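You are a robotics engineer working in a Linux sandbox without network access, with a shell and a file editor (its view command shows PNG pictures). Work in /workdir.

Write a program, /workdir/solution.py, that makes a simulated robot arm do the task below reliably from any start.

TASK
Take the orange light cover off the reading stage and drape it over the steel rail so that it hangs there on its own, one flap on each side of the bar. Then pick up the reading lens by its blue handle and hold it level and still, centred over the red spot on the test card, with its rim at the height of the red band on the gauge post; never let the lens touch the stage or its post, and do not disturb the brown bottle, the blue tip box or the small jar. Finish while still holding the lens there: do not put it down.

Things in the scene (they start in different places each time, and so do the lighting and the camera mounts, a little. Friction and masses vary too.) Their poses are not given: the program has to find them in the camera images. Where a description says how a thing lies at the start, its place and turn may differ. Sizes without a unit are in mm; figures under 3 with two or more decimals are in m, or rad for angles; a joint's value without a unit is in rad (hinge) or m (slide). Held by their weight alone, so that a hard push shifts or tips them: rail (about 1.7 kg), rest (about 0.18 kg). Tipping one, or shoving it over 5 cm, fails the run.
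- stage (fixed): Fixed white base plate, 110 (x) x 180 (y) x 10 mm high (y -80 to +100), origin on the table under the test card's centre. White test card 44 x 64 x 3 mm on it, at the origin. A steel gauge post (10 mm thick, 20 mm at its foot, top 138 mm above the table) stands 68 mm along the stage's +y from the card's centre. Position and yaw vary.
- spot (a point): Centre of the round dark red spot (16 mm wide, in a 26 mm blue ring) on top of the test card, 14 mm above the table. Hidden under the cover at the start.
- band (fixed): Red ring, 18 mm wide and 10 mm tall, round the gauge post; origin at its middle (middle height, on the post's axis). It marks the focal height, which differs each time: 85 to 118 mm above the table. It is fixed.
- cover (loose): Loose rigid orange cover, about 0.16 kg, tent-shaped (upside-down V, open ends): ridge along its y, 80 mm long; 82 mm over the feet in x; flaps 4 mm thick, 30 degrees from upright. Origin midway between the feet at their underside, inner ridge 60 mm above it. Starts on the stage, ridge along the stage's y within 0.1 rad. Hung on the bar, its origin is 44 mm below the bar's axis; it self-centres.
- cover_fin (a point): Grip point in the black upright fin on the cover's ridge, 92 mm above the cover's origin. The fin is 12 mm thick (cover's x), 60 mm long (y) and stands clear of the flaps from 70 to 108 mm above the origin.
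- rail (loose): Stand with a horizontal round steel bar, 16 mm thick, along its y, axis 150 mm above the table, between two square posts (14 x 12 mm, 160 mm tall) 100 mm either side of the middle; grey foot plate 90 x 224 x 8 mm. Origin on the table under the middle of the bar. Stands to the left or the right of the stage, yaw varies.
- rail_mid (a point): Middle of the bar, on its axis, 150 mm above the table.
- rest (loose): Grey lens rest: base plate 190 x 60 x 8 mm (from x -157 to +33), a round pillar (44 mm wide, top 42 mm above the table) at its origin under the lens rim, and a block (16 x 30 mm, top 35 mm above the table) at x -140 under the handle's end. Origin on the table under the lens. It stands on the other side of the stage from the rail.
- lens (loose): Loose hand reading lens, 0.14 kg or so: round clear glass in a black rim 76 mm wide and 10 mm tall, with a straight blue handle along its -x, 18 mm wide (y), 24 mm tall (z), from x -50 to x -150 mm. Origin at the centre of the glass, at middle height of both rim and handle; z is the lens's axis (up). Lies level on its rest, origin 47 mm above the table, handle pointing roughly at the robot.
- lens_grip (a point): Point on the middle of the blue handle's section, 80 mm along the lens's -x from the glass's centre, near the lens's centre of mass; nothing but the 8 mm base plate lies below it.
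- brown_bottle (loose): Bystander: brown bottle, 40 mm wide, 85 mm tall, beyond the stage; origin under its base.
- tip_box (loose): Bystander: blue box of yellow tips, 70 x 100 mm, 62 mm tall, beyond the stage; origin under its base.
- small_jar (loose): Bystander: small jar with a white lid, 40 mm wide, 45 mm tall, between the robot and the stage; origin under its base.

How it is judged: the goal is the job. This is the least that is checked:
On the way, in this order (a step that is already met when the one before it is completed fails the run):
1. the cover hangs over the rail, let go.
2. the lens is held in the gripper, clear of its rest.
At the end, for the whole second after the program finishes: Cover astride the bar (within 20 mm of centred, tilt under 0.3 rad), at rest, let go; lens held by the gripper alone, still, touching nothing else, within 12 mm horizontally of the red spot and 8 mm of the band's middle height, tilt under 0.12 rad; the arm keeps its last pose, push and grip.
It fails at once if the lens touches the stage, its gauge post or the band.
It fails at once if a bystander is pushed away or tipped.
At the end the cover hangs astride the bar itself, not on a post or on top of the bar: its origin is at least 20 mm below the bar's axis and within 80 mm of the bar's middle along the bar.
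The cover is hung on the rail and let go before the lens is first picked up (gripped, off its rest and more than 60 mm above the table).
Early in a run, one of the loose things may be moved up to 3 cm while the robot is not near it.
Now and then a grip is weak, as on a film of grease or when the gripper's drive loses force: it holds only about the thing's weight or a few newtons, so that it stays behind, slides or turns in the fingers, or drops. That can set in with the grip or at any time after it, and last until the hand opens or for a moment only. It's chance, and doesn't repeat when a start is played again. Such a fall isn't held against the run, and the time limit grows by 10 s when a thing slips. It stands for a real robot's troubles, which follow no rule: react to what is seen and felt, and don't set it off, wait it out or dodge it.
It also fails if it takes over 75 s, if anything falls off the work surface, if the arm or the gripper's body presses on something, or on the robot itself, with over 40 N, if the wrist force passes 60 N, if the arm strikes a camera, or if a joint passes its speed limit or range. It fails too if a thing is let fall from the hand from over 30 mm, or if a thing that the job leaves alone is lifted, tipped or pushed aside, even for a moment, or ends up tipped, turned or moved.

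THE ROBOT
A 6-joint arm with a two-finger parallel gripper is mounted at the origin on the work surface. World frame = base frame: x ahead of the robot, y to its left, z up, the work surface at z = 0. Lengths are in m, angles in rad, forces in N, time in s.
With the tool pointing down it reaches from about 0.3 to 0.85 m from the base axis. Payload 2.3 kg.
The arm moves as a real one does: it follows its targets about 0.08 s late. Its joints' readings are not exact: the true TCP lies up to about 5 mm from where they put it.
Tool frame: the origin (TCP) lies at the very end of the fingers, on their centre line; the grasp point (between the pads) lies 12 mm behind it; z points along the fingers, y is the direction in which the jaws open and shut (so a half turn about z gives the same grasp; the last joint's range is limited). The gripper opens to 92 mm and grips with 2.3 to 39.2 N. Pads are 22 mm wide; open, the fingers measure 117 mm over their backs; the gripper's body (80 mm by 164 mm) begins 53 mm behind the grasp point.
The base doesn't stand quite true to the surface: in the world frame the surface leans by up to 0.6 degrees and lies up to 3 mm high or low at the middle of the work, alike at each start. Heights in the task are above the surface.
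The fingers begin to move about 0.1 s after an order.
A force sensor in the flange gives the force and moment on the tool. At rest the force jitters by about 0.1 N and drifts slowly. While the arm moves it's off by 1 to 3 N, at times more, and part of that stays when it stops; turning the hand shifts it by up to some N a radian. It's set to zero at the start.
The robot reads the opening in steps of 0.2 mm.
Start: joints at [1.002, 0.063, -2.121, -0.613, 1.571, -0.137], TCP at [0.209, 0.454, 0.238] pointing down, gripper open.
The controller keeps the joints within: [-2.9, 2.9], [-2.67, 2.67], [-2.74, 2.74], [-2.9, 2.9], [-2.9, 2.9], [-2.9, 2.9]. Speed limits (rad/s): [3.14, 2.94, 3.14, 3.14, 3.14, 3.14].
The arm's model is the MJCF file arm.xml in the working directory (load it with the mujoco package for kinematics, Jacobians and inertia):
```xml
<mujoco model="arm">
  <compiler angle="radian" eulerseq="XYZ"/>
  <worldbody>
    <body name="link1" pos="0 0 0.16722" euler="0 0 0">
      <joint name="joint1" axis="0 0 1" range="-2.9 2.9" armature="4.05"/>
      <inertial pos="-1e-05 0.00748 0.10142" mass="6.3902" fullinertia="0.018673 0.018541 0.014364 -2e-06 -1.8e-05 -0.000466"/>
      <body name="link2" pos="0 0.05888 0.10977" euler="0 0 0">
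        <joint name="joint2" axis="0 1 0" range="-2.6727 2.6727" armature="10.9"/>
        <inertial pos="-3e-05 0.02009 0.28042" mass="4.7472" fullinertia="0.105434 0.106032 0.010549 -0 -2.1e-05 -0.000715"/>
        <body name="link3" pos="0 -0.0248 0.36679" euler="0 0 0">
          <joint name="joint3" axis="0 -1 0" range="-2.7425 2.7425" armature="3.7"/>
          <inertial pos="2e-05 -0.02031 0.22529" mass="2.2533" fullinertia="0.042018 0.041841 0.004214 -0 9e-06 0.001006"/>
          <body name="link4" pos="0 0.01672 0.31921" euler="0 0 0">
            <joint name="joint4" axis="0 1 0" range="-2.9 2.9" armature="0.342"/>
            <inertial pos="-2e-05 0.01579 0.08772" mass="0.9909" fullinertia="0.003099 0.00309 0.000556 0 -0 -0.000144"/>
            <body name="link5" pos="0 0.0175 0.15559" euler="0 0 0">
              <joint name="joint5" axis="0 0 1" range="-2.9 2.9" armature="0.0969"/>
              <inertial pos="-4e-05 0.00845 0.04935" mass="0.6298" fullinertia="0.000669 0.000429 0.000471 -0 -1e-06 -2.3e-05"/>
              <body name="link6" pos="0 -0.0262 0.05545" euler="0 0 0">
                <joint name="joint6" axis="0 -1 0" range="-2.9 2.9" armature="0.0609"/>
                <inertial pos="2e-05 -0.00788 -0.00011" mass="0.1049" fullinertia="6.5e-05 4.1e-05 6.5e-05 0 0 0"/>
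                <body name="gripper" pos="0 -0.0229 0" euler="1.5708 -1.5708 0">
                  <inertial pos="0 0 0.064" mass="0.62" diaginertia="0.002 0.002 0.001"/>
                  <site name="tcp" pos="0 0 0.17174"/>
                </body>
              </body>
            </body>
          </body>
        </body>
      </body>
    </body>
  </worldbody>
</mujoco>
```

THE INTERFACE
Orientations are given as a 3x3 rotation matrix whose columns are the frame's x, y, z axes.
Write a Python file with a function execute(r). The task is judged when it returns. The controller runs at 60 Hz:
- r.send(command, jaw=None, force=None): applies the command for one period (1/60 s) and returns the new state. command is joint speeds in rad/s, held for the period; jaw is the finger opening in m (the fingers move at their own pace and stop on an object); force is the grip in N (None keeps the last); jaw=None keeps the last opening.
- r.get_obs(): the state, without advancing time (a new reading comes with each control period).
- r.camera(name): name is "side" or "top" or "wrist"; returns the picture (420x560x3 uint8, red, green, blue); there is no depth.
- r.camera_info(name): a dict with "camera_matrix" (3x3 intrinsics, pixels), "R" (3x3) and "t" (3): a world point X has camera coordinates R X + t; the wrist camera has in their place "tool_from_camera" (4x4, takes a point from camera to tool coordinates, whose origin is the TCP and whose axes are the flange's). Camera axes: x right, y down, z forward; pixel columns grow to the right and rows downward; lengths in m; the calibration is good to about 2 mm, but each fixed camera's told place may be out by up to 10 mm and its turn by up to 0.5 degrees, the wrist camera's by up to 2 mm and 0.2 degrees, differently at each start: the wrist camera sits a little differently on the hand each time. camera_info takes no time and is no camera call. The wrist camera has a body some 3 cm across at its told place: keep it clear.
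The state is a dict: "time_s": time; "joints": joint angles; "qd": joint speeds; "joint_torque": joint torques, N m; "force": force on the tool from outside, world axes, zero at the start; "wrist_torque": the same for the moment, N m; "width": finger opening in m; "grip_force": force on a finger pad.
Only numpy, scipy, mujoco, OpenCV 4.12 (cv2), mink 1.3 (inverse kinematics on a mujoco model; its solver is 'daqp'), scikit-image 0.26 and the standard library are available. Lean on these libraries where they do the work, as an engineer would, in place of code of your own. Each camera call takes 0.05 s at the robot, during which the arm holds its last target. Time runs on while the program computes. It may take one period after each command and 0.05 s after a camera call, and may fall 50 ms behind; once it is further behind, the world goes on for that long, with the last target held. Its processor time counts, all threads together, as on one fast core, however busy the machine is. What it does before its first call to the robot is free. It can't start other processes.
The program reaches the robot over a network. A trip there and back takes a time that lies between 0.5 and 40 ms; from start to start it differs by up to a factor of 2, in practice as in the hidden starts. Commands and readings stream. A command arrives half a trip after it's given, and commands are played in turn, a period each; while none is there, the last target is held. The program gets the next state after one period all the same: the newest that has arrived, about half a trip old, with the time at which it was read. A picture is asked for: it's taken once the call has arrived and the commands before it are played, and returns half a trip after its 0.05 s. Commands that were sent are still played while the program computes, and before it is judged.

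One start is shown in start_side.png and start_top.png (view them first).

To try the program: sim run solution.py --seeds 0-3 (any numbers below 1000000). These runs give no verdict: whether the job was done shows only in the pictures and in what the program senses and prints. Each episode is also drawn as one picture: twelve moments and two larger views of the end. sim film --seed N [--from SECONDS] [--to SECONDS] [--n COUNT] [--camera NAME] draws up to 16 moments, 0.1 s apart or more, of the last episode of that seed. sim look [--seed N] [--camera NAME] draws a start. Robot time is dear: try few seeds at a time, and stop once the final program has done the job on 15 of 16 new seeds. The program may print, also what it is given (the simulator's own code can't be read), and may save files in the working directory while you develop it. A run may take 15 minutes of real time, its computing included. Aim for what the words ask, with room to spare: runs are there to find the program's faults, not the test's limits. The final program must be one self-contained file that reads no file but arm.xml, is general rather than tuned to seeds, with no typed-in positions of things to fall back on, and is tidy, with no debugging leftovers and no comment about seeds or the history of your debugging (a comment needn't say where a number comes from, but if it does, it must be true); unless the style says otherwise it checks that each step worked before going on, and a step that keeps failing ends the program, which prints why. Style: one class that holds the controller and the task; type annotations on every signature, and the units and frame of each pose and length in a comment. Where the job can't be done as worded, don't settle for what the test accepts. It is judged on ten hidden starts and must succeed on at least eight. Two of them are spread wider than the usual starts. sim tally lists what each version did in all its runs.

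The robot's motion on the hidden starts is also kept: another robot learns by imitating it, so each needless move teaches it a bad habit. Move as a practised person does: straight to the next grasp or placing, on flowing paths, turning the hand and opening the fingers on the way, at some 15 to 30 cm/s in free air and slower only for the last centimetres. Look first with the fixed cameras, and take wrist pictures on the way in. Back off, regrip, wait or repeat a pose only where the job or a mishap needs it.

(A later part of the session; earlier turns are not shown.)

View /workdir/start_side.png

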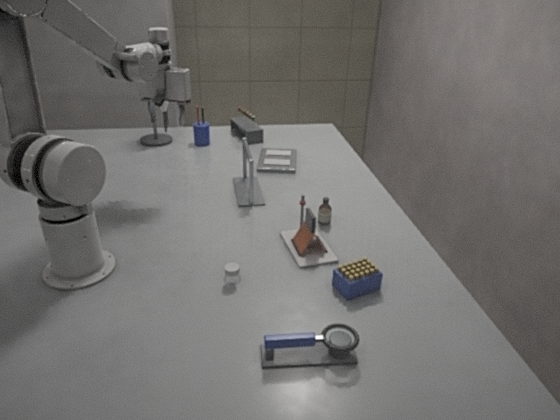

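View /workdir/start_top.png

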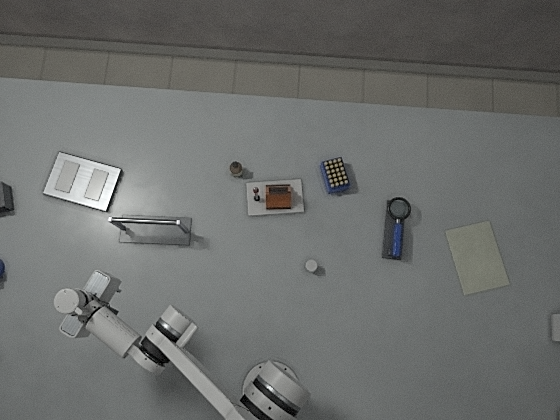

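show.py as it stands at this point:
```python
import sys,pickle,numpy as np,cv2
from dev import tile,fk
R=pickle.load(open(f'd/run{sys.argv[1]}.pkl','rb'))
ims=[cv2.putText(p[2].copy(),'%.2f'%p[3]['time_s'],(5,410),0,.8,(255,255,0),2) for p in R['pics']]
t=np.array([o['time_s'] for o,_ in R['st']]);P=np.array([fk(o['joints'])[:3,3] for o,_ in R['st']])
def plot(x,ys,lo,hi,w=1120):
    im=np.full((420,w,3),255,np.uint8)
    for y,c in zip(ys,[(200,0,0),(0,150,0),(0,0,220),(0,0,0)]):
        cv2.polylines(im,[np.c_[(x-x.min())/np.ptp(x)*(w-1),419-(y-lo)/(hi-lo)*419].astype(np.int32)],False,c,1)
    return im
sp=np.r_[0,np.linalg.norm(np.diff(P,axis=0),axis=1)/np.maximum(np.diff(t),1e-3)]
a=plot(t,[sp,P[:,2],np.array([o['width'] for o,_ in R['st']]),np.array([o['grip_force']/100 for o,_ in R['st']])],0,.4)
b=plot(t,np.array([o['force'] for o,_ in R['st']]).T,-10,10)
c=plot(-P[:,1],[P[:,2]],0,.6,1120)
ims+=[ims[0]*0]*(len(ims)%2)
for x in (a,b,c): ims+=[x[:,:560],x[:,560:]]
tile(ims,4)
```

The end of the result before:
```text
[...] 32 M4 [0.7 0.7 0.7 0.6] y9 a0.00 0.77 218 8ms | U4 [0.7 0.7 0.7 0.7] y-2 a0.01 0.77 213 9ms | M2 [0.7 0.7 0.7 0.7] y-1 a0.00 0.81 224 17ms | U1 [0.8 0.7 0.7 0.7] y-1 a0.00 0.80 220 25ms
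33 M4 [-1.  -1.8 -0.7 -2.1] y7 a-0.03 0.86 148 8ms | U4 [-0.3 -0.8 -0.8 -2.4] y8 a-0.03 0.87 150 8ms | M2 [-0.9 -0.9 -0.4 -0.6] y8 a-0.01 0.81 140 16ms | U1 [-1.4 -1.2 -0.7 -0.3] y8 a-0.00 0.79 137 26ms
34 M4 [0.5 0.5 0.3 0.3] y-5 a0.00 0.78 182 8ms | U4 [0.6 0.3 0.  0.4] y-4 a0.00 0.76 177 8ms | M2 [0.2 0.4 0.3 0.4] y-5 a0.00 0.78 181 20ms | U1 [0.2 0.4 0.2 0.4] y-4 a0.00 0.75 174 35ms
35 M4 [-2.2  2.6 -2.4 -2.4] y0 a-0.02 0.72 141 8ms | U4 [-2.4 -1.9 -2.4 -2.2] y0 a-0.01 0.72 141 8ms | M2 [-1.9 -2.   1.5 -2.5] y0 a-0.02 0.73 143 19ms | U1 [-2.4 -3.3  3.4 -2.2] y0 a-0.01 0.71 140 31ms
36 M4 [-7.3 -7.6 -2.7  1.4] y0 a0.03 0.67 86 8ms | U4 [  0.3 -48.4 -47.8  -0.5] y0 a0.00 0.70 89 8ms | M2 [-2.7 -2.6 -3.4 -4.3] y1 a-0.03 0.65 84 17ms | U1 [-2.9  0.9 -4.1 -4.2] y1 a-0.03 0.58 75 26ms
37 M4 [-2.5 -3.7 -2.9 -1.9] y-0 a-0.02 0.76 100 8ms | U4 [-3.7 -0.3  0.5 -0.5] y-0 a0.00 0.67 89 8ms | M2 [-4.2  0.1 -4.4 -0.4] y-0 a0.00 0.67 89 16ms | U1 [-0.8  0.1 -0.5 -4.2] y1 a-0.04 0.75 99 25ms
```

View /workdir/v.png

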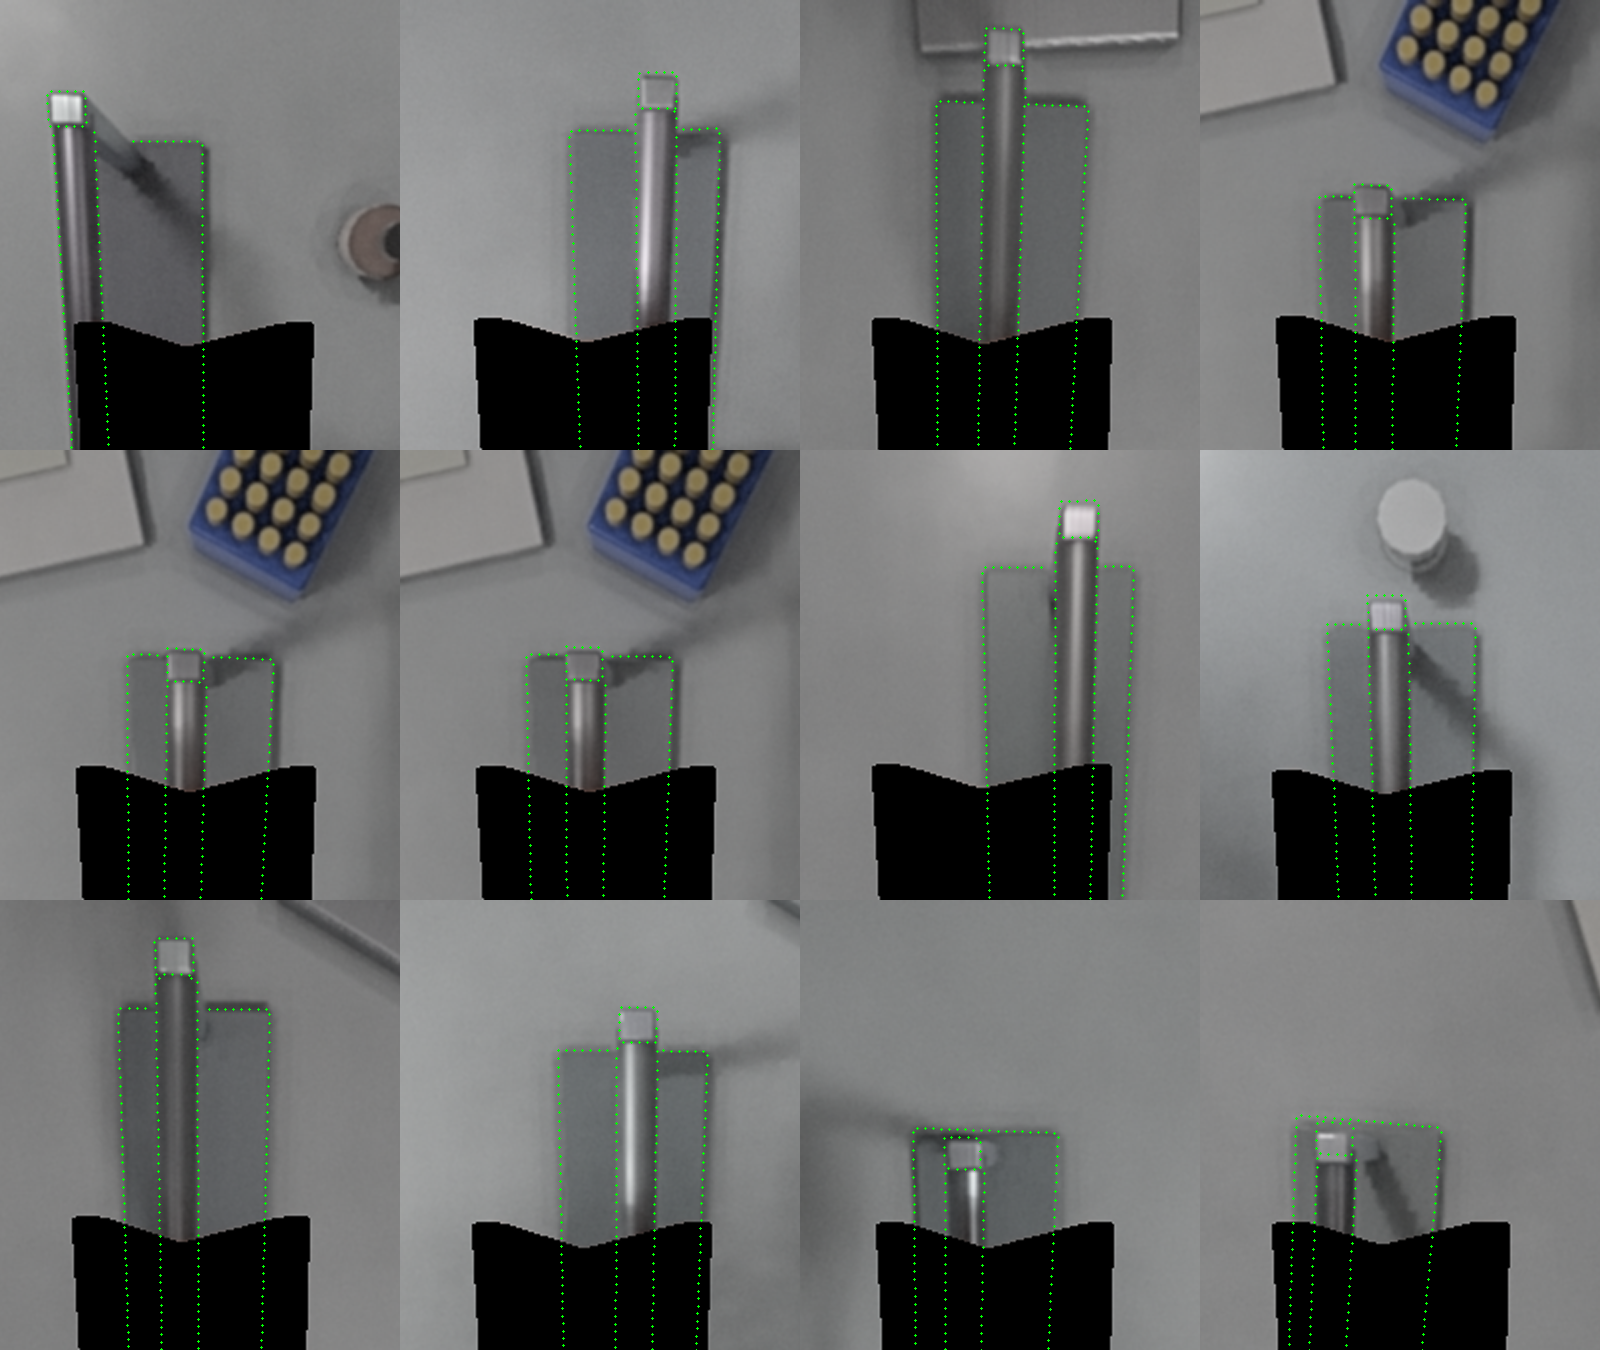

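```bash
cd /workdir; for s in 30 32 37 31; do sim film --seed $s --from 0 --to 4.5 --n 4 --camera top; done > f.txt; cat f.txt; python -c "
import cv2,re,numpy as np
ims=[cv2.imread(p) for p in re.findall(r'/workdir\S+png',open('f.txt').read())];print(ims[0].shape);cv2.imwrite('v.png',np.vstack(ims))"; grep -A45 'seed 35' o1.txt | head -12; python show.py 9; cp v.png v2.png;  python -c "
import cv2,re,numpy as np
ims=[cv2.imread(p) for p in re.findall(r'/workdir\S+png',open('f.txt').read())];cv2.imwrite('v.png',np.vstack(ims))"
```

View /workdir/v.png

View /workdir/v2.png

```text
picture: /workdir/pics/part_0_30.png
picture: /workdir/pics/part_1_32.png
picture: /workdir/pics/part_2_37.png
picture: /workdir/pics/part_3_31.png
(900, 1200, 3)
seed 35: ran (19.99 s, 0.28 s of it while the program computed)
  peaks (forces smoothed over 0.04 s; joint_speed as a share of its limit): {'wrist_N': 4.23, 'joint_speed': 0.34}
  printed:
    0.26 survey [633.2 -72.0 -0.0 | 0.273 0.000 0.000 | 1.00 n43 sz0.0] [507.9 -168.7 47.0 | -0.467 0.000 0.000 | 0.96 n46 sz0.0] [467.5 365.1 -0.0 | 0.280 0.000 0.000 | 0.97 n28 sz0.0]
    2.92 stage [637.5 -76.8 -1.4 | 0.267 0.000 -0.000 | 0.97 n103 sz1.8]
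    2.92 band [619.6 -11.3 86.3 | 0.267 0.000 -0.000 | 0.92 n23 sz7.3] 0.0876
    2.92 cover [633.0 -78.1 8.0 | 0.191 -0.000 -0.000 | 0.96 n136 sz2.9]
    4.51 grip 0.0119 29.937
    4.87 held [2.6 -0.9 -85.2 | -1.572 0.004 0.019 | 0.81 n118 sz1.6]
    4.87 slip 0.005
    hang_cover, try 1: the cover slipped out of the fingers.
    6.17 look wrist [635.6 -75.8 7.5 | 0.188 0.001 -0.016 | 0.97 n146 sz2.8]
```

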